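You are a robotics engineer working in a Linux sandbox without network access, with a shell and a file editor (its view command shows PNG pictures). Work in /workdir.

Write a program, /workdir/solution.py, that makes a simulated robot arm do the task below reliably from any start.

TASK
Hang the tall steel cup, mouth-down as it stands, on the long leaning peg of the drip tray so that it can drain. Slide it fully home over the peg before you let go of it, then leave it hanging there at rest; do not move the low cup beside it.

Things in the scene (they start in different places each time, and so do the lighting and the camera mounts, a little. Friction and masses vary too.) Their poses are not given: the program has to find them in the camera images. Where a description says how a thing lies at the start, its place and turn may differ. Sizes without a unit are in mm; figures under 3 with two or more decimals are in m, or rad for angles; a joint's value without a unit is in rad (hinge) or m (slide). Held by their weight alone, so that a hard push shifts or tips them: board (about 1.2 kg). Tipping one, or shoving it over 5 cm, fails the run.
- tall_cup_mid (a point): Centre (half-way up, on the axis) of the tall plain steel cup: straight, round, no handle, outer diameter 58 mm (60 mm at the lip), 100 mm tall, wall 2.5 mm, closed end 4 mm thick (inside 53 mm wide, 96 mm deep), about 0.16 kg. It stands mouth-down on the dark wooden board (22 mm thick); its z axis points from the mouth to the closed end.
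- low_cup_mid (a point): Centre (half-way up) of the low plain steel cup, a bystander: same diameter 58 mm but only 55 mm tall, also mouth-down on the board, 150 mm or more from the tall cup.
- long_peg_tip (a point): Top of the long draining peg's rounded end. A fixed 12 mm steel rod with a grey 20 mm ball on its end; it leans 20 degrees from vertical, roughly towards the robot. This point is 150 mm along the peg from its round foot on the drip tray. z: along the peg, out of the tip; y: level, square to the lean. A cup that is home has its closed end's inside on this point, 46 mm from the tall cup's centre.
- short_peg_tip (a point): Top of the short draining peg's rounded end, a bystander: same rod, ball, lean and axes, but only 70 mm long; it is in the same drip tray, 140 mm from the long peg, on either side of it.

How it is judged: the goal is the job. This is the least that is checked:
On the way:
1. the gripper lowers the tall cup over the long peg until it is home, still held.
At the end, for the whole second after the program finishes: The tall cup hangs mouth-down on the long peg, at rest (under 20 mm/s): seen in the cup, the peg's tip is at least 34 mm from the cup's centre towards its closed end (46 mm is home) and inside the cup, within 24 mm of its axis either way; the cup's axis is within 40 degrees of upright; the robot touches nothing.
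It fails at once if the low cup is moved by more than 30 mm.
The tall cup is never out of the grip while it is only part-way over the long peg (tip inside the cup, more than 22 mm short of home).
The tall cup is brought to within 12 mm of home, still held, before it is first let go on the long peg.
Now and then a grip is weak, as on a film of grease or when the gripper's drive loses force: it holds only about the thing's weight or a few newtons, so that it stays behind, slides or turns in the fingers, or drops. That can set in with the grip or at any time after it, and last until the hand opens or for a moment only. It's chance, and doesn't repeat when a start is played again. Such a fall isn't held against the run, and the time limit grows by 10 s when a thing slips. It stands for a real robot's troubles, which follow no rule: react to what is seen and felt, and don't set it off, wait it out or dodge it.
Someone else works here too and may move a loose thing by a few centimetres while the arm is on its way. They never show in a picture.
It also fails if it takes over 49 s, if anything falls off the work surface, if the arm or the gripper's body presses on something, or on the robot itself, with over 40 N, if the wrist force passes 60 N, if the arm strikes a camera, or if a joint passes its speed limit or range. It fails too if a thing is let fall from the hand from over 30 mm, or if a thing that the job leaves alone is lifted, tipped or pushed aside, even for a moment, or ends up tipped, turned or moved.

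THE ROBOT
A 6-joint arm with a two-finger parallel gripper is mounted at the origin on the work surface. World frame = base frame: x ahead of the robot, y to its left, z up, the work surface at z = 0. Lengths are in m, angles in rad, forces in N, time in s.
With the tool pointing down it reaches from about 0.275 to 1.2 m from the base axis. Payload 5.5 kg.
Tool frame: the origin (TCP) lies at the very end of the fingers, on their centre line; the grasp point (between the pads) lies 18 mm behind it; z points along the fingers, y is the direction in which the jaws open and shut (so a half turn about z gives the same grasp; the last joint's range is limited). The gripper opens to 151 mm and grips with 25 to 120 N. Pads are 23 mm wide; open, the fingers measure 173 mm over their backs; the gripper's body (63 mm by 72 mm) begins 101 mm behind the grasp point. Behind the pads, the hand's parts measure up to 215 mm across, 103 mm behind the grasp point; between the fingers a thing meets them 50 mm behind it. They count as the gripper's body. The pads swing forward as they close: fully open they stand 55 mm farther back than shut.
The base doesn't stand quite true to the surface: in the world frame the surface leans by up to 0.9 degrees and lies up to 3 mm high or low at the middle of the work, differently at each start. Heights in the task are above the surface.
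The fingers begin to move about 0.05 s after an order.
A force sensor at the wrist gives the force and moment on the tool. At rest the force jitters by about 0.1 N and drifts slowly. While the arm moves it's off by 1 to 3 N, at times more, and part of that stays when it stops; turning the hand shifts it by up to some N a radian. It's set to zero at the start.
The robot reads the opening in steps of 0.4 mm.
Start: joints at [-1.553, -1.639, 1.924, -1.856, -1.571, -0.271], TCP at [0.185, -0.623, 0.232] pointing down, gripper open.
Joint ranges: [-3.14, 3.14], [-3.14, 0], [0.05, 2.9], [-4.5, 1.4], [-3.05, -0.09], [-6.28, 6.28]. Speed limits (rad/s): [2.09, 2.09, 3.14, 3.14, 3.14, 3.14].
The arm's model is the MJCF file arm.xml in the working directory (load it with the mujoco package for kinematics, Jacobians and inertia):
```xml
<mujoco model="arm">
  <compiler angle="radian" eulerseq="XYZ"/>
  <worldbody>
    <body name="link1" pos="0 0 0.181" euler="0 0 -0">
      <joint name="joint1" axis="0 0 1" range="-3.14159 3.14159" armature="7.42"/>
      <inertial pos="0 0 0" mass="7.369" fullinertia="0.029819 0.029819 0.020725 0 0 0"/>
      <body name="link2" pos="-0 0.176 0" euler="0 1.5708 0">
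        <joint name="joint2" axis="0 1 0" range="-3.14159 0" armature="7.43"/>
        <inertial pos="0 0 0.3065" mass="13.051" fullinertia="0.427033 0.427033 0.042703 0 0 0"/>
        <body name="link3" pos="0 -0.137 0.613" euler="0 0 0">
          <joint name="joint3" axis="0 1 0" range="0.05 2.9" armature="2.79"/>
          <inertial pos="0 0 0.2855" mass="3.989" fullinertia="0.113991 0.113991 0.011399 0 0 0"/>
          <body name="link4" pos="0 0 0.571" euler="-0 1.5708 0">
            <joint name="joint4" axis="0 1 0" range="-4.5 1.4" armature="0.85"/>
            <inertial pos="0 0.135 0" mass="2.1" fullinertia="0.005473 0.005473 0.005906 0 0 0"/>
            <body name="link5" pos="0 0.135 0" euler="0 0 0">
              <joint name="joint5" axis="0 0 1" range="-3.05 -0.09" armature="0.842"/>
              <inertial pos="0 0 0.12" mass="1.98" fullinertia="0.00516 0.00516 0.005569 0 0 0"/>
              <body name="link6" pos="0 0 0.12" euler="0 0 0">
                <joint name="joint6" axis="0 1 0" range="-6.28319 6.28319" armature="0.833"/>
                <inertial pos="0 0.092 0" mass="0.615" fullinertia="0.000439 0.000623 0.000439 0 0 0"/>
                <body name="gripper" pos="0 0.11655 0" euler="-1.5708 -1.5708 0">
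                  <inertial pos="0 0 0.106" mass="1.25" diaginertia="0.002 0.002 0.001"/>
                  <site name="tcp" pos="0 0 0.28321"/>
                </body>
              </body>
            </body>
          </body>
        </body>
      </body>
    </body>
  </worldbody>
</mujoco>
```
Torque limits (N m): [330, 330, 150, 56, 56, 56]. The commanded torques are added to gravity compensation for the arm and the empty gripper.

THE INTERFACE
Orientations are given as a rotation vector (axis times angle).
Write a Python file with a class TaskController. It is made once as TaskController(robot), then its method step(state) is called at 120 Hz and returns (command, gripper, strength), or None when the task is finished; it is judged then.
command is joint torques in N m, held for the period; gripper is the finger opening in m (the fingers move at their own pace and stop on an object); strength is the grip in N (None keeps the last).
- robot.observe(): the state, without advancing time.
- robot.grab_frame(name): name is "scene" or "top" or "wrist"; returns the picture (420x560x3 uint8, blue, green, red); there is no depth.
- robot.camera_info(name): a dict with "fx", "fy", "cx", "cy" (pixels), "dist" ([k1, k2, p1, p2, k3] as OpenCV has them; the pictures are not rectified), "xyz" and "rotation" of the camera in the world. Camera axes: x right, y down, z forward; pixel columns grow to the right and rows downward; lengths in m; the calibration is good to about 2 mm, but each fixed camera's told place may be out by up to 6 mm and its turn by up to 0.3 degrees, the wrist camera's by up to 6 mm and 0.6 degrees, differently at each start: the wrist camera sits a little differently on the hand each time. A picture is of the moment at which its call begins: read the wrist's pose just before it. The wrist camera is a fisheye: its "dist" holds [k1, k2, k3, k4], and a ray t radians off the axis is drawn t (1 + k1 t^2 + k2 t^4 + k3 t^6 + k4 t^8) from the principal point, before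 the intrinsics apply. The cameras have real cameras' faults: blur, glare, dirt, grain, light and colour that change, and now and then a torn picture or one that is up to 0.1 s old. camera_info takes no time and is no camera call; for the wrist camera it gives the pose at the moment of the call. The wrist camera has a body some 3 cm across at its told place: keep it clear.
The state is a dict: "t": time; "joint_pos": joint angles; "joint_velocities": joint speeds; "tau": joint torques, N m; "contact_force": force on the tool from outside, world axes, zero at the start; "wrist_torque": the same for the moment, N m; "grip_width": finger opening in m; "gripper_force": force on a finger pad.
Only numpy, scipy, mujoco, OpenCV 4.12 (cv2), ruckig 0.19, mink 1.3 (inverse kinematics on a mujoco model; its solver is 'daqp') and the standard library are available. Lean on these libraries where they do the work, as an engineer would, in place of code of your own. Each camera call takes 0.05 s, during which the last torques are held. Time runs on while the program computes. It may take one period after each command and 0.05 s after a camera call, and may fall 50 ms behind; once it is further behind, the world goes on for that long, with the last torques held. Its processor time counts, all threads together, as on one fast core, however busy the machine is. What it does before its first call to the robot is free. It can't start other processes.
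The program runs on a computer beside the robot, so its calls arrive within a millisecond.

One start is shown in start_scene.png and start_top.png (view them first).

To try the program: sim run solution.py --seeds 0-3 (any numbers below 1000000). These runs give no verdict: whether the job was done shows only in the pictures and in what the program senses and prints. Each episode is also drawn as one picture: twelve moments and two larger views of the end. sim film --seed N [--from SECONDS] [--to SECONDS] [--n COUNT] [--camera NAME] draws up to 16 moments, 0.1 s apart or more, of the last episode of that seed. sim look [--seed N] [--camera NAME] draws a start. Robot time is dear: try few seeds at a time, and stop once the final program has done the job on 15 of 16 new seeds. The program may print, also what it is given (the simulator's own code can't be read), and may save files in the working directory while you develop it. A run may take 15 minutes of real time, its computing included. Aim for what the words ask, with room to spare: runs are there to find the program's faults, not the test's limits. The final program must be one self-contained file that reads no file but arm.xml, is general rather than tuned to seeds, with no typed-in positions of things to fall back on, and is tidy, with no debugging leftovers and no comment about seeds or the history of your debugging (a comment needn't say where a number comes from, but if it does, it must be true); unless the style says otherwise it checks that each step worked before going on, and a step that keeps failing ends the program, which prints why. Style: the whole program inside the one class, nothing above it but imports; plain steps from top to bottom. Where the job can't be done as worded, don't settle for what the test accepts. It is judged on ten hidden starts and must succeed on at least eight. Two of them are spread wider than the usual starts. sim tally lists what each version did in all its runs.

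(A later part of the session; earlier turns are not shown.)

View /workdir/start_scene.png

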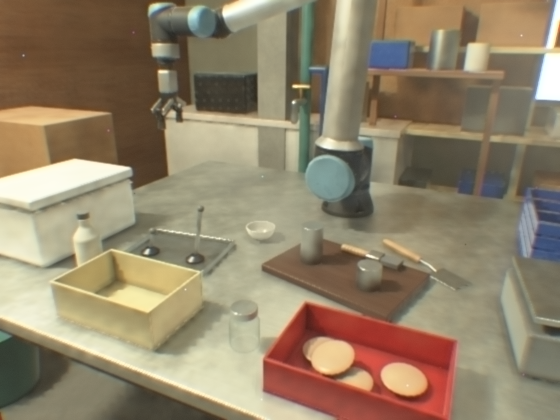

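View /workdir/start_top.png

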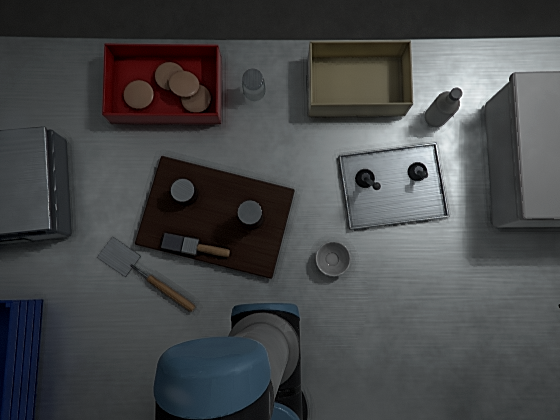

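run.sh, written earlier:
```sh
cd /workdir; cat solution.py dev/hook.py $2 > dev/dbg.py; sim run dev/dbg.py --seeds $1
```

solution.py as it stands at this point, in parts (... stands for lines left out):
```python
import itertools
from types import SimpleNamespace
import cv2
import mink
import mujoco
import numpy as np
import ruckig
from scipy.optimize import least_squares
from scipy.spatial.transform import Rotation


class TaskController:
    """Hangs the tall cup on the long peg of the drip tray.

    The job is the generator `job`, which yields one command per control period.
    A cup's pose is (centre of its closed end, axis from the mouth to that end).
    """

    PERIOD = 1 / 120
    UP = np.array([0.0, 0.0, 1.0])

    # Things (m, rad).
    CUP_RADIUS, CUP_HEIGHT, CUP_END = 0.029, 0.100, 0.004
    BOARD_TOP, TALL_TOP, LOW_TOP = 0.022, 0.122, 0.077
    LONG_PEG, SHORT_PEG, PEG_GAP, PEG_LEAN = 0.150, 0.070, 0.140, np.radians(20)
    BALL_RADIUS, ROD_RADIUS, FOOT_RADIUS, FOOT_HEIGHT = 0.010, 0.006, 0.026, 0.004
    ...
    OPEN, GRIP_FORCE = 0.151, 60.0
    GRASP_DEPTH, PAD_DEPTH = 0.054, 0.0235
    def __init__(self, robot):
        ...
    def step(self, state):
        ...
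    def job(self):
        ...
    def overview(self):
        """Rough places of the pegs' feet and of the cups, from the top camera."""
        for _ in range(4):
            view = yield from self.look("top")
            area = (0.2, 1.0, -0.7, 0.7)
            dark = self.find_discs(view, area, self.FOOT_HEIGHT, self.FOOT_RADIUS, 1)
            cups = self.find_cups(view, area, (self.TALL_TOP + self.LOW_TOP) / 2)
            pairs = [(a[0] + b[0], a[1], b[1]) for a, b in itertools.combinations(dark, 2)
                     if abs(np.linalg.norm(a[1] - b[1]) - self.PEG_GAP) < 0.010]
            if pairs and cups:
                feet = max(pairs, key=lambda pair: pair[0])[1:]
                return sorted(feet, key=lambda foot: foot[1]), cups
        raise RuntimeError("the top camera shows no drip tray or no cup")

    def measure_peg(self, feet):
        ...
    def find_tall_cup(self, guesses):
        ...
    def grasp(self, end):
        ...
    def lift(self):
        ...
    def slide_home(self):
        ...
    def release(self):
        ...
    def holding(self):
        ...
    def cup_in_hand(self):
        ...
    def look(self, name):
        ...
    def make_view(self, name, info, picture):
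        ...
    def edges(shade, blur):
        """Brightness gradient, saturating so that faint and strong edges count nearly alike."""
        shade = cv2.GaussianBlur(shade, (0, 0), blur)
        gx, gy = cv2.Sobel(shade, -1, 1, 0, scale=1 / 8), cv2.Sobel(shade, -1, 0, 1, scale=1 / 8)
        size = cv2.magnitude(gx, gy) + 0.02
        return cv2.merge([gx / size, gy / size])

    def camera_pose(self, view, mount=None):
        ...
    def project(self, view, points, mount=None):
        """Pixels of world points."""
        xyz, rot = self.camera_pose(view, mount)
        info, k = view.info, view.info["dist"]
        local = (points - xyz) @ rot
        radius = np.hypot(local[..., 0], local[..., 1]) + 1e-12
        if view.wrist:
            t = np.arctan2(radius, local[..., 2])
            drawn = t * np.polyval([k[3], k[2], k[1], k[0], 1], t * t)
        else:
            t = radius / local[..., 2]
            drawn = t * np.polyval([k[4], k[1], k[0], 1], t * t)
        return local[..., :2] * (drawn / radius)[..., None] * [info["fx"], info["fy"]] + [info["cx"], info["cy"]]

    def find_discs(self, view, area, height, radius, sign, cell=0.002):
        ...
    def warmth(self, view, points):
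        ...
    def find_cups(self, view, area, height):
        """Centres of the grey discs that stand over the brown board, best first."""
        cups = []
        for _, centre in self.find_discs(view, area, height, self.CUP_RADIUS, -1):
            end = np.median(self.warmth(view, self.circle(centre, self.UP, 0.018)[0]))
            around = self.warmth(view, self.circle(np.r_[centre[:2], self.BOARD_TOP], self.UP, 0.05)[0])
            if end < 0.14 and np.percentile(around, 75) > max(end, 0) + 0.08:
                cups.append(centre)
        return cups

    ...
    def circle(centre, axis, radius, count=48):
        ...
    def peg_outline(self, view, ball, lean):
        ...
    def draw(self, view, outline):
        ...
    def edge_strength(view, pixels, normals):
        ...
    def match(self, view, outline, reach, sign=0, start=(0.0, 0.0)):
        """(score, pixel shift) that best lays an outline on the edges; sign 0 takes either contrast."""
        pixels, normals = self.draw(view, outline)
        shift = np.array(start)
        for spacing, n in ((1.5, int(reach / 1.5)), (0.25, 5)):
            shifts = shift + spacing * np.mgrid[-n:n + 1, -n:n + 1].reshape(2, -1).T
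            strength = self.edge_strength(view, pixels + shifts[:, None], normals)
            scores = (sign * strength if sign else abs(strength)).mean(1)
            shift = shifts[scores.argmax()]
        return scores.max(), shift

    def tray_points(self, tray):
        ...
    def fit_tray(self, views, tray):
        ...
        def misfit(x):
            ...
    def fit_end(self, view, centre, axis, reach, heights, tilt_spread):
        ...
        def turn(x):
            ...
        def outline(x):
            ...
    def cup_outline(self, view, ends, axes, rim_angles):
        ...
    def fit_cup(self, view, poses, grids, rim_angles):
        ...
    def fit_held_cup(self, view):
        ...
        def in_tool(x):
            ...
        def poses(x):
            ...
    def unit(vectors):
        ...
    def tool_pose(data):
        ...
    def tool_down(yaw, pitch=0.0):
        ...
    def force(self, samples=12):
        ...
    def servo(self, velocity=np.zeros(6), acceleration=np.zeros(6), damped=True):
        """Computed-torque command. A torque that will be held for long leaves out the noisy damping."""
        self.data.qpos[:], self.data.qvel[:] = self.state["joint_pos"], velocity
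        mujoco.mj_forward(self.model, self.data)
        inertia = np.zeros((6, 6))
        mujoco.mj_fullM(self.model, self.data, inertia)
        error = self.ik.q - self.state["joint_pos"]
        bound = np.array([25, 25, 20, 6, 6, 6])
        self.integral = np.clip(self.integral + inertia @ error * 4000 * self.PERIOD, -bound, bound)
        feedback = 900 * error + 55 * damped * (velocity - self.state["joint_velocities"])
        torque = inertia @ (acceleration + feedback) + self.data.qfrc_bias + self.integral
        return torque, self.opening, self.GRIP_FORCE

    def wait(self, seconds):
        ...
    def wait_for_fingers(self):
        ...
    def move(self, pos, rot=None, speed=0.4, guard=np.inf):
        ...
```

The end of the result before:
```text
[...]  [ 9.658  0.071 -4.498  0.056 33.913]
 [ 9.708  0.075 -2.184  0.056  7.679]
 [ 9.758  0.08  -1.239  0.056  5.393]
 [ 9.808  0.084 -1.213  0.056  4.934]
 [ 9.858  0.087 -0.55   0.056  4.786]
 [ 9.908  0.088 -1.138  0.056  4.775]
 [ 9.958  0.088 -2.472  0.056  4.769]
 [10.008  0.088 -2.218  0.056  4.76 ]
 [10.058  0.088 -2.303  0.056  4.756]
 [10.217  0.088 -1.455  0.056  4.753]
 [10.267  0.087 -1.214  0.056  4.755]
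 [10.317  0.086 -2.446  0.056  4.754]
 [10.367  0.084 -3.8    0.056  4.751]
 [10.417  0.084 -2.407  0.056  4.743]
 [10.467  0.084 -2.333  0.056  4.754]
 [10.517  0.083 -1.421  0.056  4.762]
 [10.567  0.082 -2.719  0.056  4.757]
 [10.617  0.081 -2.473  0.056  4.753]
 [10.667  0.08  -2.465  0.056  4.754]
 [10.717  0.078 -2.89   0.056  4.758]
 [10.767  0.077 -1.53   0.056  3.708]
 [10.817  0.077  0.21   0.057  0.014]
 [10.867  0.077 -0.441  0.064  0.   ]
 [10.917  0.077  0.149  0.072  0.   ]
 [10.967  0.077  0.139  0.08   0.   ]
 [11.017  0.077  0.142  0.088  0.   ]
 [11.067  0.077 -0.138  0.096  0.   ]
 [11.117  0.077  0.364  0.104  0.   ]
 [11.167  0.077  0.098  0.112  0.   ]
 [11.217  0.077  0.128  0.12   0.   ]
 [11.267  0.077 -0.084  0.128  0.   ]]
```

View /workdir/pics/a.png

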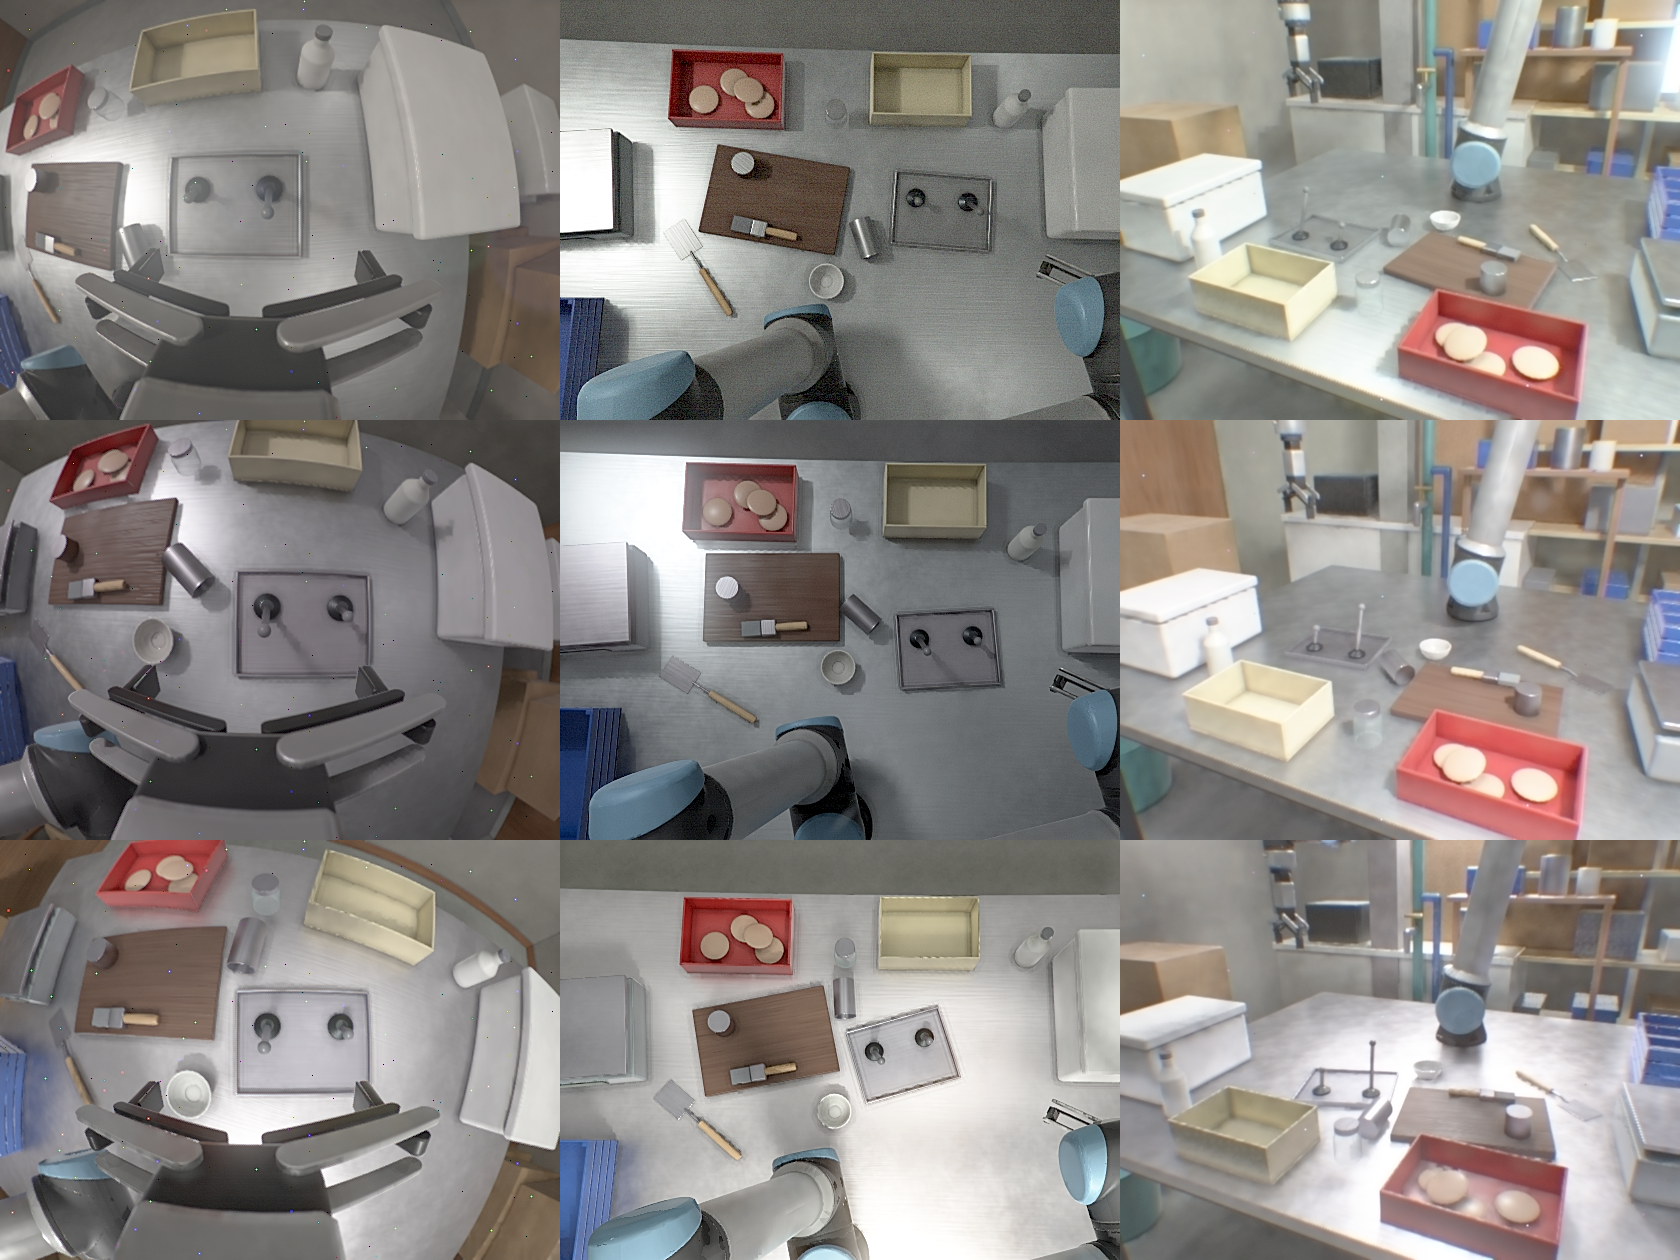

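```bash
cd /workdir; cp solution.py dev/v1_solution.py; cat > solution.py <<'E'
import itertools
from types import SimpleNamespace

import cv2
import mink
import mujoco
import numpy as np
import ruckig
from scipy.optimize import least_squares
from scipy.spatial.transform import Rotation


class TaskController:
    """Hangs the tall cup on the long peg of the drip tray.

    The generator `job` holds the steps and yields one command per control period.
    A cup is placed by `end`, the centre of its closed end, and `axis`, from its mouth to that end.
    The hand is turned by a yaw (the side its camera is on) and a pitch (its lean towards that side).
    """

    PERIOD = 1 / 120
    UP = np.array([0.0, 0.0, 1.0])

    # The things, in m and rad.
    CUP_RADIUS, CUP_HEIGHT, END_THICKNESS = 0.029, 0.100, 0.004
    BOARD_TOP, LOW_TOP, TALL_TOP = 0.022, 0.077, 0.122
    PEG_LENGTH, PEG_GAP, PEG_LEAN = 0.150, 0.140, np.radians(20)
    BALL_RADIUS, ROD_RADIUS, FOOT_RADIUS, FOOT_HEIGHT = 0.010, 0.006, 0.026, 0.004

    # The hand, in m and N. Depths count from the TCP back into the hand.
    OPEN, HALF_OPEN = 0.151, 0.100
    GRIP, HARD_GRIP, WEAK_GRIP = 60.0, 120.0, 15.0
    END_DEPTH, PAD_DEPTH = 0.054, 0.0235

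    # Heights of the TCP in m, and the area (x from, x to, y from, y to) that the top camera searches.
    VIEW_HEIGHT, CARRY_HEIGHT = 0.20, 0.235
    WORK_AREA = (0.2, 1.0, -0.7, 0.7)

    def __init__(self, robot):
        cv2.setNumThreads(1)
        self.robot = robot
        self.model = mujoco.MjModel.from_xml_path("arm.xml")
        self.model.opt.gravity[:] = 0
        self.data = mujoco.MjData(self.model)
        self.ik = mink.Configuration(self.model)
        self.ik_task = mink.FrameTask("tcp", "site", 1.0, 1.0)
        self.integral = np.zeros(6)
        self.opening, self.strength = self.OPEN, self.GRIP
        self.mount = np.zeros(6)
        self.forces = []
        self.steps = self.job()

    def step(self, state):
        self.state = state
        self.forces = self.forces[-11:] + [state["contact_force"]]
        try:
            return next(self.steps, None)
        except RuntimeError as reason:
            self.say(f"giving up: {reason}")
            return None

    def say(self, text):
        print(f"{self.state['t']:5.1f} s  {text}")

    # ---------------------------------------------------------------- the job

    def job(self):
        self.stay_here()
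        rot = self.ik.data.site_xmat[0].reshape(3, 3)
        self.yaw, self.pitch = np.arctan2(rot[1, 0], rot[0, 0]), 0.0
        self.parked = self.pos, self.yaw, self.pitch

        trays, cups = yield from self.overview()
        yield from self.find_long_peg(trays)
        cup = yield from self.find_tall_cup(cups)
        for _ in range(5):
            if (yield from self.hang(cup)):
                self.say("done: the cup hangs on the long peg")
                return
            cup = yield from self.find_cup_again(cup)
        raise RuntimeError("five tries to hang the cup failed")

    def hang(self, cup):
        """One try from grasp to release. False if the cup has to be taken afresh."""
        if not (yield from (self.grasp_lying(cup) if cup.lies else self.grasp_upright(cup))):
            return False
        if not cup.hangs:
            if not (yield from self.lift()):
                return False
            yield from self.carry_to_peg()
        if not (yield from self.slide_home(cup.hangs)):
            return False
        yield from self.let_go()
        return (yield from self.check_hanging())

    def overview(self):
        """Likely trays (x, y, z, yaw) and cups, roughly placed by the top camera."""
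        for _ in range(4):
            view = self.first_view = yield from self.look("top")
            feet = self.find_discs(view, self.WORK_AREA, self.FOOT_HEIGHT, self.FOOT_RADIUS, 1)
            trays = []
            for (score_a, a), (score_b, b) in itertools.combinations(feet, 2):
                across = (b - a) * np.sign(b[1] - a[1])
                if abs(np.linalg.norm(across) - self.PEG_GAP) < 0.010:
                    trays.append((score_a + score_b, np.r_[(a + b) / 2, np.arctan2(-across[0], across[1])]))
            trays.sort(key=lambda tray: -tray[0])
            cups = self.find_cups(view, self.WORK_AREA, (self.TALL_TOP + self.LOW_TOP) / 2)
            if trays and trays[0][0] > 1.1 and cups:
                return [tray for _, tray in trays], cups
        raise RuntimeError("the top camera shows no drip tray or no cup")

    def find_long_peg(self, trays):
        """Measures the tray from three sides, which also gives the wrist camera's mounting error."""
        turns = [-1.4, 0.0, 1.4]
        for tray in [trays[0]] + trays[:2]:
            views = []
            for turn in turns:
                yield from self.move(np.r_[tray[:2], self.VIEW_HEIGHT], tray[3] + turn, 0.0)
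                views.append((yield from self.look("wrist")))
            if self.fit_tray(views, tray):
                self.say(f"long peg's tip at {self.tip.round(3)}")
                return
            self.say("the pegs were not seen clearly")
            turns = [0.85 * turn for turn in reversed(turns)]
        raise RuntimeError("the long peg cannot be made out")

    def find_tall_cup(self, guesses):
        """Tells the tall cup from the low one by the height of its end."""
        pair = [guess for guess in guesses if np.linalg.norm(guess - guesses[0]) < 0.35][:2]
        for spot in [np.mean(pair, axis=0)] + guesses[:3]:
            yield from self.move(self.in_reach(np.r_[spot[0] - 0.05, spot[1], self.VIEW_HEIGHT + 0.02]), 0.0, 0.0)
            view = yield from self.look("wrist")
            area = (spot[0] - 0.18, spot[0] + 0.22, spot[1] - 0.3, spot[1] + 0.3)
            fits = [self.fit_end(view, centre, self.UP, 5, np.arange(-0.06, 0.03, 0.01))
                    for centre in self.find_cups(view, area, self.TALL_TOP)[:3]]
            for end, score in sorted(fits, key=lambda fit: -fit[1]):
                if score > 0.55 and abs(end[2] - self.TALL_TOP) < 0.02:
                    self.say(f"tall cup's end at {end.round(3)}")
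                    return SimpleNamespace(end=end, axis=self.UP, lies=False, hangs=False)
        raise RuntimeError("the tall cup cannot be found on the board")

    def grasp_upright(self, cup):
        """Lowers the open hand over the cup, following it if it has been moved, and closes."""
        yield from self.move(cup.end + 0.03 * cup.axis, *((self.tray_yaw, -self.PEG_LEAN / 3) if cup.hangs else (0, 0)))
        for _ in range(6):
            view = yield from self.look("wrist")
            end, score = self.fit_end(view, cup.end, cup.axis, 55, [-0.008, 0.0, 0.008])
            if score < 0.5 or abs(end[2] - cup.end[2]) > 0.015:
                continue
            cup.end, target = end, end + self.END_DEPTH * self.rot[:, 2]
            arrived = np.linalg.norm(target - self.pos) < 0.004
            yield from self.move(target, speed=0.25)
            if arrived:
                return (yield from self.close_on(cup))
        self.say("the cup is not seen steadily under the hand")
        return False

    def grasp_lying(self, cup):
        """Pinches a fallen cup near its closed end, the hand leaning over that end."""
        spot = cup.end - 0.025 * cup.axis
        yield from self.move(np.r_[spot[:2], self.VIEW_HEIGHT], np.arctan2(-cup.axis[1], -cup.axis[0]), 0.0)
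        yield from self.set_fingers(0.085)
        rot = self.rotation(self.yaw, -0.5)
        target = spot + 0.014 * rot[:, 2]
        yield from self.move(target + 0.04 * self.UP, self.yaw, -0.5, speed=0.25)
        if (yield from self.move(target, speed=0.03, guard=5.0)):
            yield from self.move(self.pos + 0.008 * self.UP)
        return (yield from self.close_on(cup))

    def close_on(self, cup):
        """Closes the hand, checks the grip and notes how the cup sits in it."""
        self.strength = self.GRIP
        yield from self.set_fingers(0.0)
        if not self.holding() or self.state["gripper_force"] < self.WEAK_GRIP:
            self.say("the hand did not get a firm grip")
            return False
        end, axis = self.rot.T @ (cup.end - self.pos), self.rot.T @ cup.axis
        self.held = SimpleNamespace(end=end * [1, 0, 1], tilt=np.arctan2(axis[0], -axis[2]))
        self.held = yield from self.look_at_held_cup()
        return True

    def lift(self):
        """Lifts the cup in two stages, and sets it back down if the grip proves weak."""
        start, first = self.pos, self.held
        for height in (start[2] + 0.02, self.CARRY_HEIGHT):
            yield from self.move(np.r_[start[:2], height], speed=0.25)
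            self.held = yield from self.look_at_held_cup()
            if not self.holding():
                self.say("the cup slipped out on lifting")
                return False
            sunk = (self.rot @ (first.end - self.held.end))[2]
            if sunk > 0.006 or self.state["gripper_force"] < self.WEAK_GRIP:
                self.say(f"weak grip, the cup slid {1000 * sunk:.0f} mm: setting it back")
                yield from self.move(start + min(max(sunk, 0) + 0.01, height - start[2]) * self.UP, speed=0.25)
                yield from self.move(start + max(sunk - 0.005, 0) * self.UP, speed=0.025, guard=3.5)
                return False
        return True

    def carry_to_peg(self):
        """Brings the cup into line with the peg, its mouth well clear of the tip."""
        pitch = -self.PEG_LEAN - self.held.tilt
        above = self.tip + 0.045 * self.lean - self.rotation(self.tray_yaw, pitch) @ self.mouth_in_hand()
        if abs(self.held.tilt) > 0.5:
            yield from self.move(np.r_[self.pos[:2], above[2] + 0.04])
        yield from self.move(above, self.tray_yaw, pitch)

    def slide_home(self, on_peg):
        """Slides the cup down the peg until the tip is felt against its closed end."""
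        nudge = np.zeros(3)
        for _ in range(4):
            if not on_peg:
                before, self.held = self.held, (yield from self.look_at_held_cup())
            if not self.holding():
                self.say("the cup slipped out of the hand")
                return False
            pitch = -self.PEG_LEAN - self.held.tilt
            rot = self.rotation(self.tray_yaw, pitch)
            home = self.tip + nudge + self.END_THICKNESS * self.lean - rot @ self.held.end
            yield from self.move(home + (0.04 if on_peg else 0.115) * self.lean, self.tray_yaw, pitch, speed=0.15)
            if not on_peg and self.shift(before, self.held) > 0.008:
                self.say("the cup has shifted in the fingers: gripping harder and allowing for it")
                self.strength = self.HARD_GRIP
                self.held = yield from self.look_at_held_cup()
                home = self.tip + nudge + self.END_THICKNESS * self.lean - rot @ self.held.end
                yield from self.move(self.tip + nudge + 0.015 * self.lean - rot @ self.mouth_in_hand(), speed=0.15)

            yield from self.wait(0.1)
            free = self.force()
            touched = yield from self.move(home + 0.010 * self.lean, speed=0.04, guard=6.0)
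            if not touched:
                yield from self.wait(0.1)
                touched = yield from self.move(home - 0.028 * self.lean, speed=0.015, guard=4.0)
            push, short = self.force(1) - free, (self.pos - home) @ self.lean
            yield from self.wait(0.1)
            if not self.holding():
                self.say("the cup slipped out of the hand over the peg")
                return False
            if touched and short < 0.010 and push @ self.lean > 0.6 * np.linalg.norm(push):
                self.say(f"home, felt {-1000 * short:.0f} mm past the expected place")
                return True

            self.say(f"stopped {1000 * short:.0f} mm short of home" if touched else "the peg was not felt")
            sideways = push - (push @ self.lean) * self.lean
            if np.linalg.norm(sideways) > 2.0:
                nudge += 0.006 * self.unit(sideways)
            yield from self.move(home + 0.135 * self.lean, speed=0.08)
            on_peg = False
        raise RuntimeError("the cup will not slide home over the peg")

    def let_go(self):
        yield from self.set_fingers(self.HALF_OPEN)
        yield from self.move(self.pos - 0.07 * self.rot[:, 2], speed=0.25)

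    def check_hanging(self):
        """True once the cup is seen to hang still on the peg."""
        before = None
        for _ in range(10):
            end = yield from self.look_at_peg()
            if end is None:
                self.say("the cup is not seen on the peg")
                return False
            if before is not None and np.linalg.norm((end - before)[:2]) < 0.001:
                return True
            before = end
            yield from self.wait(0.5)
        raise RuntimeError("the cup does not come to rest on the peg")

    # ---------------------------------------------------------------- finding a cup that got away

    def find_cup_again(self, cup):
        """Opens the hand and looks under it; failing that, searches the whole table."""
        yield from self.set_fingers(self.OPEN)
        yield from self.move(np.r_[self.pos[:2], max(self.pos[2], 0.16)])
        if np.linalg.norm((self.pos - self.tip)[:2]) < 0.1:
            end = yield from self.look_at_peg()
            if end is not None:
                self.say("the cup is on the peg: taking it again to slide it home")
                axis = -self.rotation(self.tray_yaw, -self.PEG_LEAN / 3)[:, 2]
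                return SimpleNamespace(end=end, axis=axis, lies=False, hangs=True)
        elif not cup.lies:
            cup = yield from self.find_standing(cup.end, 0.015)
            if cup is not None:
                return cup

        for _ in range(2):
            yield from self.move(np.r_[self.pos[:2], self.CARRY_HEIGHT])
            yield from self.move(*self.parked)
            lies, place = yield from self.find_newcomer()
            cup = yield from (self.find_lying(place) if lies else self.find_standing(place, 0.025))
            if cup is not None:
                return cup
        raise RuntimeError("the fallen cup cannot be found")

    def find_newcomer(self):
        """Fits a lying and a standing cup to the edges that are new since the first top picture.

        Returns whether the cup lies, and (x, y, z, heading) of its middle if so, else its end.
        """
        view, first = (yield from self.look("top")), self.first_view
        old = np.maximum((view.edges * first.edges).sum(2), 0) / ((view.edges ** 2).sum(2) + 1e-6)
        view.edges = view.edges * np.clip(1 - old, 0, 1)[..., None]
        points, change = self.plan(view, view.shade - first.shade, self.WORK_AREA, 0.04, 0.004)
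        change = cv2.GaussianBlur(abs(change - cv2.GaussianBlur(change, (0, 0), 20)), (0, 0), 5)
        fits, near = [], np.arange(-0.036, 0.037, 0.006)
        for _, (x, y, _) in self.peaks(change, points)[:4]:
            place, score = self.fit_lying(view, [x + near, y + near, [0.035], np.arange(0, np.pi, 0.17)])
            end, end_score = self.fit_end(view, np.array([x, y, 0.11]), self.UP, 20, [0.0], 0.005)
            fits += [(score, True, place), (end_score - 0.2, False, end)]
            yield self.servo(damped=False)
        print([(round(float(f[0]), 2), f[1], f[2]) for f in fits])
        return max(fits, key=lambda fit: fit[0])[1:]

    def find_standing(self, end, height_error):
        yield from self.move(self.in_reach(np.r_[end[0] - 0.03, end[1], self.VIEW_HEIGHT]), 0.0, 0.0)
        view = yield from self.look("wrist")
        found, score = self.fit_end(view, end, self.UP, 50, np.linspace(-height_error, height_error, 5))
        if score < 0.6 or abs(found[2] - end[2]) > height_error:
            return None
        self.say(f"the cup stands with its end at {found.round(3)}")
        return SimpleNamespace(end=found, axis=self.UP, lies=False, hangs=False)

    def find_lying(self, place):
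        """Measures a lying cup from beyond each end; the end that looks darker is its mouth."""
        views, heading = [], place[3] % np.pi
        for yaw in (heading - np.pi, heading):
            beyond = place[:2] + 0.14 * np.array([np.cos(yaw), np.sin(yaw)])
            yield from self.move(self.in_reach(np.r_[beyond, self.VIEW_HEIGHT - 0.02]), yaw, 0.0)
            views.append((yield from self.look("wrist")))
        yield from self.move(np.r_[place[:2] + 0.02 * np.array([-np.cos(yaw), -np.sin(yaw)]), self.VIEW_HEIGHT - 0.04])
        view = yield from self.look("wrist")
        raise RuntimeError("todo")

    # ---------------------------------------------------------------- what the hand holds

    def holding(self):
        return abs(self.state["grip_width"] - 2 * self.CUP_RADIUS) < 0.008

    def mouth_in_hand(self, held=None):
        held = held or self.held
        return held.end - self.CUP_HEIGHT * np.array([np.sin(held.tilt), 0, -np.cos(held.tilt)])

    def shift(self, before, after):
        return np.linalg.norm(self.mouth_in_hand(after) - self.mouth_in_hand(before))

    def look_at_held_cup(self):
        view = yield from self.look("wrist")
        return self.fit_held_cup(view)

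    def look_at_peg(self):
        """The end of the cup that hangs on the long peg, or None if the peg is bare."""
        yield from self.move(self.tip + 0.03 * self.lean, self.tray_yaw, -self.PEG_LEAN)
        for _ in range(3):
            view = yield from self.look("wrist")
            end, score = self.fit_end(view, self.tip, self.UP, 22, [-0.008, 0.0, 0.008], 0.2)
            bare, _ = self.match(view, self.peg_outline(view, self.tip - self.BALL_RADIUS * self.lean, self.lean), 3)
            print("peg", end, score, bare)
            if score > max(bare, 0.45) and np.linalg.norm(end - self.tip) < 0.025:
                return end
        return None

    # ---------------------------------------------------------------- pictures

    def look(self, name):
        """Takes a picture, late enough after a move that even a stale one shows the arm at rest."""
        yield from self.wait(0.12)
        yield self.servo(damped=False)
        info = self.robot.camera_info(name)
        picture = self.robot.grab_frame(name)
        self.state = self.robot.observe()
        return self.make_view(name, info, picture)

    def make_view(self, name, info, picture):
        wrist = name == "wrist"
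        picture = cv2.medianBlur(picture, 3) if wrist else picture
        shade = np.log(picture.astype(np.float32) @ np.float32([0.5, 0.4, 0.1]) + 10)
        return SimpleNamespace(wrist=wrist, info=info, picture=picture, shade=shade, edges=self.edges(shade, 0.7),
                               xyz=info["xyz"], rot=Rotation.from_rotvec(info["rotation"]).as_matrix())

    @staticmethod
    def edges(shade, blur):
        """Brightness gradient, saturating so that faint and strong edges count nearly alike."""
        shade = cv2.GaussianBlur(shade, (0, 0), blur)
        gx, gy = cv2.Sobel(shade, -1, 1, 0, scale=1 / 8), cv2.Sobel(shade, -1, 0, 1, scale=1 / 8)
        size = cv2.magnitude(gx, gy) + 0.02
        return cv2.merge([gx / size, gy / size])

    def camera_pose(self, view, mount=None):
        if not view.wrist:
            return view.xyz, view.rot
        mount = self.mount if mount is None else mount
        return view.xyz + view.rot @ mount[:3], view.rot @ cv2.Rodrigues(mount[3:])[0]

    def project(self, view, points, mount=None):
        """Pixels of world points."""
        xyz, rot = self.camera_pose(view, mount)
        info, k = view.info, view.info["dist"]
        local = (points - xyz) @ rot
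        radius = np.hypot(local[..., 0], local[..., 1]) + 1e-12
        if view.wrist:
            t = np.arctan2(radius, local[..., 2])
            drawn = t * np.polyval([k[3], k[2], k[1], k[0], 1], t * t)
        else:
            t = radius / local[..., 2]
            drawn = t * np.polyval([k[4], k[1], k[0], 1], t * t)
        return local[..., :2] * (drawn / radius)[..., None] * [info["fx"], info["fy"]] + [info["cx"], info["cy"]]

    @staticmethod
    def sample(image, pixels):
        return cv2.remap(image, pixels.astype(np.float32), None, cv2.INTER_LINEAR, borderMode=cv2.BORDER_REPLICATE)

    def plan(self, view, image, area, height, cell):
        """A level grid of world points, and the image as it falls on them."""
        x, y = np.meshgrid(np.arange(area[0], area[1], cell), np.arange(area[2], area[3], cell))
        points = np.dstack([x, y, np.full_like(x, height)])
        return points, self.sample(image, self.project(view, points))

    @staticmethod
    def peaks(score, points):
        """(score, point) of the local maxima, best first."""
        found = (score == cv2.dilate(score, np.ones((15, 15)))) & (score > 0.25 * score.max())
        return sorted(zip(score[found], points[found]), key=lambda peak: -peak[0])

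    def find_discs(self, view, area, height, radius, sign, cell=0.002):
        """(score, centre) of level discs at a height; sign is 1 for dark ones and -1 for bright ones."""
        points, shade = self.plan(view, view.shade, area, height, cell)
        gx, gy = cv2.split(self.edges(shade, 1.0))
        n = int(radius / cell) + 4
        v, u = np.mgrid[-n:n + 1, -n:n + 1]
        distance = np.hypot(u, v) + 1e-9
        ring = np.exp(-0.5 * ((distance - radius / cell) / 0.8) ** 2)
        ring *= sign / ring.sum() / distance
        return self.peaks(cv2.filter2D(gx, -1, ring * u) + cv2.filter2D(gy, -1, ring * v), points)[:14]

    def find_cups(self, view, area, height):
        """Centres of the grey discs that stand over the brown board, best first."""
        colours = cv2.blur(view.picture, (3, 3)).astype(np.float32) + 5
        warmth = np.log(colours[..., 2] / colours[..., 0])
        warmth -= np.median(warmth[::6, ::6])
        cups = []
        for score, centre in self.find_discs(view, area, height, self.CUP_RADIUS, -1):
            rings = [self.circle(centre, self.UP, 0.018)[0],
                     self.circle(np.r_[centre[:2], self.BOARD_TOP], self.UP, 0.05)[0]]
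            on, around = self.sample(warmth, self.project(view, np.array(rings)))
            if score > 0.3 and np.median(on) < 0.14 and np.percentile(around, 75) > max(np.median(on), 0) + 0.08:
                cups.append(centre)
        return cups

    # ---------------------------------------------------------------- fitting outlines to edges
    # An outline is (points, outward directions, tangents), in the world.

    @staticmethod
    def circle(centre, axis, radius, count=48):
        u = np.cross(axis, np.eye(3)[np.argmin(abs(axis))])
        u /= np.linalg.norm(u)
        angles = np.arange(count) * 2 * np.pi / count
        outward = np.outer(np.cos(angles), u) + np.outer(np.sin(angles), np.cross(axis, u))
        return centre + radius * outward, outward, np.cross(axis, outward)

    def peg_outline(self, view, ball, lean):
        """A peg's ball and the rod just below it."""
        sight = self.unit(ball - view.xyz)
        side = self.unit(np.cross(sight, lean))
        rod = ball - np.outer(np.linspace(0.02, 0.07, 10), lean)
        points, outward, tangents = self.circle(ball, sight, self.BALL_RADIUS, 24)
        return (np.vstack([points, rod + self.ROD_RADIUS * side, rod - self.ROD_RADIUS * side]),
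                np.vstack([outward, [side] * 10, [-side] * 10]), np.vstack([tangents, [lean] * 20]))

    def cup_outlines(self, view, ends, axes, rim, flank):
        """For many cup poses: the lip's near side, the end's rim at angles `rim`, the flanks at depths `flank`."""
        ends, axes = ends[:, None], axes[:, None]
        sight = self.camera_pose(view)[0] - ends
        side = self.unit(np.cross(axes, sight))
        near = np.cross(side, axes)
        grazing = np.arccos(np.minimum(self.CUP_RADIUS / (sight * near).sum(-1, keepdims=True), 1.0))
        lip = np.linspace(-1.0, 1.0, 12)
        arcs = np.r_[lip, rim]
        sides = np.r_[np.zeros_like(arcs), np.ones_like(flank), -np.ones_like(flank)]
        angles = np.r_[arcs, np.zeros(2 * len(flank))][:, None] + grazing * sides[:, None]
        depths = np.r_[np.full_like(lip, self.CUP_HEIGHT), np.zeros_like(rim), flank, flank][:, None]
        outward = np.cos(angles) * near + np.sin(angles) * side
        tangents = np.cos(angles) * side - np.sin(angles) * near
        tangents[:, len(arcs):] = axes
        radii = self.CUP_RADIUS + 0.001 * (depths == self.CUP_HEIGHT)
        return ends - depths * axes + radii * outward, outward, tangents

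    def draw(self, view, outline):
        """An outline's pixels and its outward normals in the picture."""
        points, outward, tangents = outline
        pixels, along, out = self.project(view, np.stack([points, points + 1e-4 * tangents, points + 1e-4 * outward]))
        normals = self.unit((along - pixels)[..., ::-1] * [1, -1])
        return pixels, normals * np.sign((normals * (out - pixels)).sum(-1, keepdims=True))

    def edge_strength(self, view, pixels, normals):
        edges = self.sample(view.edges, pixels)
        return edges[..., 0] * normals[..., 0] + edges[..., 1] * normals[..., 1]

    def match(self, view, outline, reach, sign=0, start=(0.0, 0.0)):
        """(score, pixel shift) that best lays an outline on the edges; sign 0 takes either contrast."""
        pixels, normals = self.draw(view, outline)
        shift = np.array(start)
        for spacing, n in ((1.5, int(reach / 1.5)), (0.25, 5)):
            shifts = shift + spacing * np.mgrid[-n:n + 1, -n:n + 1].reshape(2, -1).T
            strength = self.edge_strength(view, pixels + shifts[:, None], normals)
            scores = (sign * strength if sign else abs(strength)).mean(1)
            shift = shifts[scores.argmax()]
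        return scores.max(), shift

    def tray_points(self, tray):
        """The pegs' two feet and their direction, for a tray at (x, y, z, yaw)."""
        rot = self.rotation(tray[3], -self.PEG_LEAN)
        return tray[:3] + np.outer([0.5, -0.5], self.PEG_GAP * rot[:, 1]), -rot[:, 2]

    def fit_tray(self, views, tray):
        """Fits the tray and the camera's mount to the feet and the long peg's ball. False if unclear."""
        feet, lean = self.tray_points(tray)
        rise = self.PEG_LENGTH - self.BALL_RADIUS
        sightings, long_scores = [], np.zeros(2)
        for view, peg in itertools.product(views, (0, 1)):
            foot, ball = feet[peg], feet[peg] + rise * lean
            score, shift = self.match(view, self.circle(foot, self.UP, self.FOOT_RADIUS), 20, 1)
            sightings.append((view, peg, 0.0, self.project(view, foot) + shift, score))
            score, shift = self.match(view, self.peg_outline(view, ball, lean), 8, 0, shift)
            sightings.append((view, peg, rise, self.project(view, ball) + shift, score))
            long_scores[peg] += score / len(views)
        long_peg = long_scores.argmax()
        sightings = [sighting for sighting in sightings if sighting[2] == 0.0 or sighting[1] == long_peg]

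        def misfit(x):
            feet, lean = self.tray_points(x[6:])
            errors = [(self.project(view, feet[peg] + along * lean, x[:6]) - pixel) * score / 0.3
                      for view, peg, along, pixel, score in sightings]
            return np.concatenate(errors + [x[:3] / 0.004, x[3:6] / 0.008, [(x[8] - self.FOOT_HEIGHT) / 0.004]])

        fit = least_squares(misfit, np.r_[self.mount, tray], loss="soft_l1", f_scale=2.0, x_scale=0.01, max_nfev=20)
        outliers = (np.hypot(*fit.fun[:2 * len(sightings)].reshape(-1, 2).T) > 6).sum()
        print("tray", long_scores, fit.x, outliers)
        if np.ptp(long_scores) < 0.1 or long_scores.max() < 0.45 or outliers > 2:
            return False
        feet, self.lean = self.tray_points(fit.x[6:])
        self.mount, self.tray_yaw = fit.x[:6], fit.x[9]
        self.tip = feet[long_peg] + self.PEG_LENGTH * self.lean
        return True

    def fit_end(self, view, centre, axis, reach, heights, tilt_spread=0.02):
        """(centre, score) of a cup's closed end, sought within `reach` pixels and at `heights` above `centre`."""
        sight = self.camera_pose(view)[0] - centre
        guesses = [centre + height * sight / (sight @ axis) for height in heights]
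        matches = [self.match(view, self.circle(guess, axis, self.CUP_RADIUS), reach) for guess in guesses]
        best = np.argmax([score for score, _ in matches])
        centre, shift = guesses[best], matches[best][1]
        ring, outward, tangents = self.circle(np.zeros(3), axis, self.CUP_RADIUS)

        def outline(x):
            turn = cv2.Rodrigues(x[3] * outward[0] + x[4] * tangents[0])[0].T
            return centre + x[:3] + ring @ turn, outward @ turn, tangents @ turn

        def misfit(x, found, normals):
            return np.r_[((self.project(view, outline(x)[0]) - found) * normals).sum(1), x[3:] / tilt_spread]

        x = np.zeros(5)
        for span in (4.0, 2.5, 1.5):
            pixels, normals = self.draw(view, outline(x))
            offsets = np.arange(-span, span + 0.1, 0.25)
            across = pixels + shift + offsets[:, None, None] * normals
            strength = abs(self.edge_strength(view, across, normals)) * (1 - 0.15 * (offsets[:, None] / span) ** 2)
            found = across[strength.argmax(0), np.arange(len(pixels))]
            x = least_squares(misfit, x, args=(found, normals * strength.max(0)[:, None]), loss="soft_l1",
                              f_scale=0.5, x_scale=[0.01] * 3 + [0.3] * 2, max_nfev=8).x
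            shift = np.zeros(2)
        pixels, normals = self.draw(view, outline(x))
        return centre + x[:3], abs(self.edge_strength(view, pixels[None], normals)).mean()

    def search(self, view, outlines, grids, penalty=lambda x: 0.0):
        """(parameters, score) of the outline that fits best, by ever finer grids."""
        steps = np.array([np.ptp(grid) / max(len(grid) - 1, 1) for grid in grids])
        for _ in range(4):
            trials = np.stack(np.meshgrid(*grids), -1).reshape(-1, len(grids))
            scores = abs(self.edge_strength(view, *self.draw(view, outlines(trials)))).mean(1) - penalty(trials)
            best, steps = trials[scores.argmax()], steps / 2
            grids = [np.unique(value + step * np.arange(-2, 3)) for value, step in zip(best, steps)]
        return best, scores.max()

    def fit_held_cup(self, view):
        """The held cup's end and tilt in the tool frame. Between the pads it can slide and pitch."""
        held = self.held
        axis = np.array([np.sin(held.tilt), 0, -np.cos(held.tilt)])
        pads = np.array([0, 0, -self.PAD_DEPTH])
        length = (held.end - pads) @ axis
        pivot, across = held.end - length * axis, np.cross(axis, [0, 1, 0])

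        def in_tool(x):
            tilts = held.tilt + x[:, 3]
            axes = np.c_[np.sin(tilts), np.zeros_like(tilts), -np.cos(tilts)]
            return pivot + x[:, :1] * across + x[:, 1:2] * [0, 1, 0] + (length + x[:, 2:3]) * axes, axes

        def outlines(x):
            ends, axes = in_tool(x)
            clear_of_fingers = np.r_[np.linspace(-1.1, 1.1, 16), np.pi + np.linspace(-0.6, 0.6, 10)]
            return self.cup_outlines(view, self.pos + ends @ self.rot.T, axes @ self.rot.T,
                                     clear_of_fingers, np.linspace(0.035, 0.092, 8))

        def penalty(x):
            change = (x / [0.003, 0.004, 0.008, 0.1]) ** 2
            return (change / (1 + change)) @ [0.06, 0.02, 0.03, 0.04]

        grids = [[-0.004, 0, 0.004], [-0.001, 0.001], np.arange(-12, 5) * 0.003, np.arange(-6, 7) * 0.07]
        best, score = self.search(view, outlines, grids, penalty)
        print("held", self.state["t"], in_tool(best[None])[0][0], held.tilt + best[3], score, self.state["grip_width"], self.state["gripper_force"])
        return SimpleNamespace(end=in_tool(best[None])[0][0], tilt=held.tilt + best[3])

    def fit_lying(self, view, grids):
        """((x, y, z, heading) of a lying cup's middle, score)."""
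        def outlines(x):
            axes = np.c_[np.cos(x[:, 3]), np.sin(x[:, 3]), np.zeros(len(x))]
            return self.cup_outlines(view, x[:, :3] + self.CUP_HEIGHT / 2 * axes, axes,
                                     np.linspace(-1.0, 1.0, 12), np.linspace(0.006, 0.094, 12))

        return self.search(view, outlines, grids)

    # ---------------------------------------------------------------- motion

    @staticmethod
    def unit(vectors):
        return vectors / np.linalg.norm(vectors, axis=-1, keepdims=True)

    @staticmethod
    def rotation(yaw, pitch):
        return Rotation.from_euler("ZYX", [yaw, pitch, np.pi]).as_matrix()

    @property
    def rot(self):
        return self.rotation(self.yaw, self.pitch)

    @staticmethod
    def in_reach(pos):
        """The position, moved outwards if it is too near the base."""
        return np.r_[pos[:2] * max(1.0, 0.32 / np.hypot(*pos[:2])), pos[2]]

    def force(self, samples=12):
        return np.mean(self.forces[-samples:], axis=0)

    def stay_here(self):
        self.ik.update(self.state["joint_pos"])
        self.pos = self.ik.data.site_xpos[0].copy()

    def servo(self, velocity=np.zeros(6), acceleration=np.zeros(6), damped=True):
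        """Computed-torque command. A torque that will be held for long leaves out the noisy damping."""
        self.data.qpos[:], self.data.qvel[:] = self.state["joint_pos"], velocity
        mujoco.mj_forward(self.model, self.data)
        inertia = np.zeros((6, 6))
        mujoco.mj_fullM(self.model, self.data, inertia)
        error = self.ik.q - self.state["joint_pos"]
        bound = np.array([25, 25, 20, 6, 6, 6])
        self.integral = np.clip(self.integral + inertia @ error * 4000 * self.PERIOD, -bound, bound)
        feedback = 900 * error + 55 * damped * (velocity - self.state["joint_velocities"])
        torque = inertia @ (acceleration + feedback) + self.data.qfrc_bias + self.integral
        return torque, self.opening, self.strength

    def wait(self, seconds):
        end = self.state["t"] + seconds
        while self.state["t"] < end:
            yield self.servo()

    def set_fingers(self, opening):
        """Orders an opening and waits until the fingers stop."""
        self.opening = opening
        yield from self.wait(0.1)
        for _ in range(30):
            before = self.state["grip_width"]
            yield from self.wait(0.1)
            if abs(self.state["grip_width"] - before) < 0.0006:
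                return
        raise RuntimeError("the fingers do not come to a stop")

    def move(self, pos, yaw=None, pitch=None, speed=0.4, guard=None):
        """Moves the tool in a straight line.

        A guarded move stops, and returns True, if the force changes by `guard` N or the cup is lost.
        """
        yield self.servo()
        start = np.r_[self.pos, self.yaw, self.pitch]
        way = np.r_[pos, self.yaw if yaw is None else yaw, self.pitch if pitch is None else pitch] - start
        length = np.linalg.norm(way * [1, 1, 1, 0.27, 0.35]) + 1e-6
        way /= length
        plan, path = ruckig.InputParameter(1), ruckig.Trajectory(1)
        plan.target_position, plan.max_velocity, plan.max_acceleration, plan.max_jerk = [length], [speed], [1.2], [10]
        ruckig.Ruckig(1).calculate(plan, path)
        start_force, jacobian = self.force(), np.zeros((6, 6))
        for elapsed in np.arange(self.PERIOD, path.duration + self.PERIOD, self.PERIOD):
            lost = self.opening == 0.0 and not self.holding()
            if guard and (lost or np.linalg.norm(self.force(2) - start_force) > guard):
                self.stay_here()
                return True
            (s,), (ds,), (dds,) = path.at_time(min(elapsed, path.duration))
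            self.pos, (self.yaw, self.pitch) = np.split(start + s * way, [3])
            rot = self.rot
            self.ik_task.set_target(mink.SE3.from_rotation_and_translation(mink.SO3.from_matrix(rot), self.pos))
            self.ik.integrate_inplace(mink.solve_ik(self.ik, [self.ik_task], 1.0, "daqp", 1e-9), 1.0)
            mujoco.mj_jacSite(self.model, self.ik.data, jacobian[:3], jacobian[3:], 0)
            rates = np.linalg.solve(jacobian, np.r_[way[:3], way[3] * self.UP - way[4] * rot[:, 1]])
            yield self.servo(rates * ds, rates * dds)
        return False
E
cat > dev/drop.py <<'E'
Hook=TaskController
class TaskController(Hook):
    def carry_to_peg(s):
        if not hasattr(s,'t_drop'): s.t_drop=s.state['t']+0.3+0.9*((s.tip[0]*1e4)%1)
        return (yield from Hook.carry_to_peg(s))
    def step(s,st):
        r=Hook.step(s,st)
        if r is not None and 0<st['t']-getattr(s,'t_drop',99)<0.25: r=(r[0],0.061,r[2])
        return r
E
sh dev/run.sh 5-8 dev/drop.py
```

```text
seed 5: ran (26.72 s, 0.62 s of it while the program computed)
  peaks (forces smoothed over 0.04 s; joint_speed as a share of its limit): {'wrist_N': 15.5, 'joint_speed': 0.5}
  printed:
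    tray [0.771  0.3956] [-0.0027  0.0071 -0.0007  0.0068  0.0014  0.0012  0.53   -0.3625  0.0014 -0.5026] 0
      5.3 s  long peg's tip at [ 0.451 -0.399  0.142]
      7.4 s  tall cup's end at [0.546 0.092 0.121]
    held 10.4333 [ 0.0002 -0.0003 -0.0525] -0.026250000000000002 0.7791879652930461 0.05609 63.839409456841736
    held 11.1083 [-0.0003 -0.0005 -0.0532] -0.00875 0.7928847253837302 0.05609 63.24596896951846
    held 12.2833 [-0.     -0.0008 -0.0528] 0.0 0.8153043083369383 0.05609 63.25553642760781
    held 14.3167 [-0.0074  0.0035 -0.0494] -0.29750000000000004 0.3919621792204451 0.0 0.0
     14.3 s  the cup slipped out of the hand
    peg [ 0.4643 -0.4212  0.1323] 0.5281793192964782 0.6943545289115026
    peg [ 0.465  -0.4204  0.128 ] 0.4970878294995238 0.6965217920734369
    peg [ 0.465  -0.4202  0.1287] 0.5041388905744745 0.6928842749683366
    [(0.21, True, array([0.548 , 0.0628, 0.035 , 1.445 ])), (0.01, False, array([0.5269, 0.0755, 0.1569])), (0.59, True, array([ 0.458 , -0.3082,  0.035 ,  0.    ])), (0.28, False, array([ 0.4772, -0.2999,  0.0864]))]
     25.4 s  giving up: todo
    TAG 609200
seed 6: ran (28.6 s, 0.75 s of it while the program computed)
  peaks (forces smoothed over 0.04 s; joint_speed as a share of its limit): {'wrist_N': 10.68, 'joint_speed': 0.54}
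  printed:
    tray [0.7898 0.3486] [-0.0031  0.003   0.0043  0.0159  0.0037  0.0021  0.5176 -0.238   0.0067  0.4991] 0
      5.5 s  long peg's tip at [ 0.506 -0.324  0.148]
      7.8 s  tall cup's end at [0.507 0.331 0.125]
    held 10.9583 [ 0.0002 -0.0005 -0.0536] -0.026250000000000002 0.6858850032497764 0.05538 64.71379290567711
    held 11.6167 [ 0.0002 -0.0003 -0.0544] -0.026250000000000002 0.6639719848830876 0.05538 63.907743834424764
    held 12.8 [ 0.0007 -0.0003 -0.0577] -0.00875 0.6325987358256646 0.05538 63.90036282828078
    held 15.25 [ 0.0102  0.0005 -0.0446] 0.41125000000000006 0.38324624483300984 0.0 0.0
     15.2 s  the cup slipped out of the hand
    peg [ 0.5307 -0.3274  0.1605] 0.4815057030589762 0.7729700450432351
    peg [ 0.529  -0.3242  0.1523] 0.47470892943784593 0.7691191785200104
    peg [ 0.5028 -0.3462  0.1725] 0.5043112905743102 0.7633084089292784
    [(0.37, True, array([0.49  , 0.318 , 0.035 , 0.9775])), (0.19, False, array([ 0.5295,  0.3569, -0.0162])), (0.27, True, array([0.7968, 0.3625, 0.035 , 3.145 ])), (0.03, False, array([0.7733, 0.3539, 0.1326])), (0.63, True, array([ 0.6165, -0.0902,  0.035 ,  2.5713])), (0.29, False, array([ 0.5807, -0.0789,  0.1406])), (0.28, True, array([0.9348, 0.1993, 0.035 , 0.    ])), (0.09, False, array([0.9404, 0.2095, 0.1377]))]
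     27.3 s  giving up: todo
    TAG 646209
seed 7: ran (27.45 s, 0.63 s of it while the program computed)
  peaks (forces smoothed over 0.04 s; joint_speed as a share of its limit): {'wrist_N': 17.54, 'joint_speed': 0.47}
  printed:
    tray [0.6581 0.4122] [-0.0015  0.0032  0.0018  0.0153  0.0049  0.0021  0.6451 -0.3183  0.0046 -0.0127] 0
      5.5 s  long peg's tip at [ 0.593 -0.388  0.146]
      7.5 s  tall cup's end at [0.573 0.116 0.123]
    held 10.5167 [ 0.0005 -0.0033 -0.0532] 0.0175 0.7339353249059979 0.0568 63.49725729168425
    held 11.175 [ 0.     -0.0028 -0.0532] 0.0 0.7645738077623402 0.0568 63.378214334103575
    held 12.3417 [-0.0005 -0.0023 -0.0525] -0.0175 0.797098748405533 0.0568 63.38951031576283
    held 14.35 [ 0.0012 -0.0005 -0.0174] -0.1925 0.4368588462210127 -0.0 0.0
     14.3 s  the cup slipped out of the hand
    peg [ 0.6143 -0.3828  0.1561] 0.5887679679665582 0.7021046082755735
    peg [ 0.6141 -0.3827  0.1562] 0.5898883572358227 0.7057096580049669
    peg [ 0.6141 -0.3826  0.1567] 0.5890942053861034 0.7105837839675536
    [(0.2, True, array([0.582, 0.097, 0.035, 3.06 ])), (0.11, False, array([0.5622, 0.1034, 0.0864])), (0.53, True, array([ 0.6228, -0.3087,  0.035 ,  2.7413])), (0.3, False, array([ 0.5872, -0.2823,  0.2267])), (0.57, True, array([ 0.6533, -0.312 ,  0.035 ,  2.7837])), (0.28, False, array([ 0.6256, -0.3055,  0.128 ]))]
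     26.1 s  giving up: todo
    TAG 559213
seed 8: ran (27.92 s, 0.55 s of it while the program computed)
  peaks (forces smoothed over 0.04 s; joint_speed as a share of its limit): {'wrist_N': 12.19, 'joint_speed': 0.56}
  printed:
    tray [0.368 0.768] [ 0.0013 -0.0005 -0.0003  0.0064 -0.0021 -0.0012  0.6083 -0.1844  0.0039  0.23  ] 0
      5.7 s  long peg's tip at [ 0.542 -0.128  0.145]
      7.8 s  tall cup's end at [0.573 0.177 0.12 ]
    held 10.7583 [ 0.0003 -0.001  -0.0532] 0.026250000000000002 0.6983687274793514 0.0568 64.12930261696829
    held 11.425 [-0.0005 -0.0003 -0.0536] 0.0 0.7618369874351593 0.056445 63.361455662933025
    held 12.6167 [-0.0003 -0.0005 -0.0529] -0.00875 0.7030268324882138 0.056445 63.3771241869637
    held 14.1917 [-0.0072  0.0003 -0.0413] -0.38499999999999995 0.3713375620394339 0.0 0.0
     14.2 s  the cup slipped out of the hand
    peg [ 0.5615 -0.1127  0.1555] 0.48999021619059846 0.7554165922050963
    peg [ 0.5616 -0.1132  0.1504] 0.49557925726308394 0.7573981640918536
    peg [ 0.5619 -0.1137  0.1495] 0.4909009075574984 0.7566223121114952
    [(0.27, True, array([0.565, 0.17 , 0.035, 1.19 ])), (0.12, False, array([0.5498, 0.1596, 0.1269])), (0.69, True, array([ 0.7753, -0.076 ,  0.035 ,  0.1487])), (0.34, False, array([ 0.7658, -0.056 ,  0.0103]))]
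     26.6 s  giving up: todo
    TAG 660355
seed 5 drawn, picture: /workdir/pics/film_42_5.png
seed 6 drawn, picture: /workdir/pics/film_42_6.png
seed 7 drawn, picture: /workdir/pics/film_42_7.png
seed 8 drawn, picture: /workdir/pics/film_42_8.png
4 run
```

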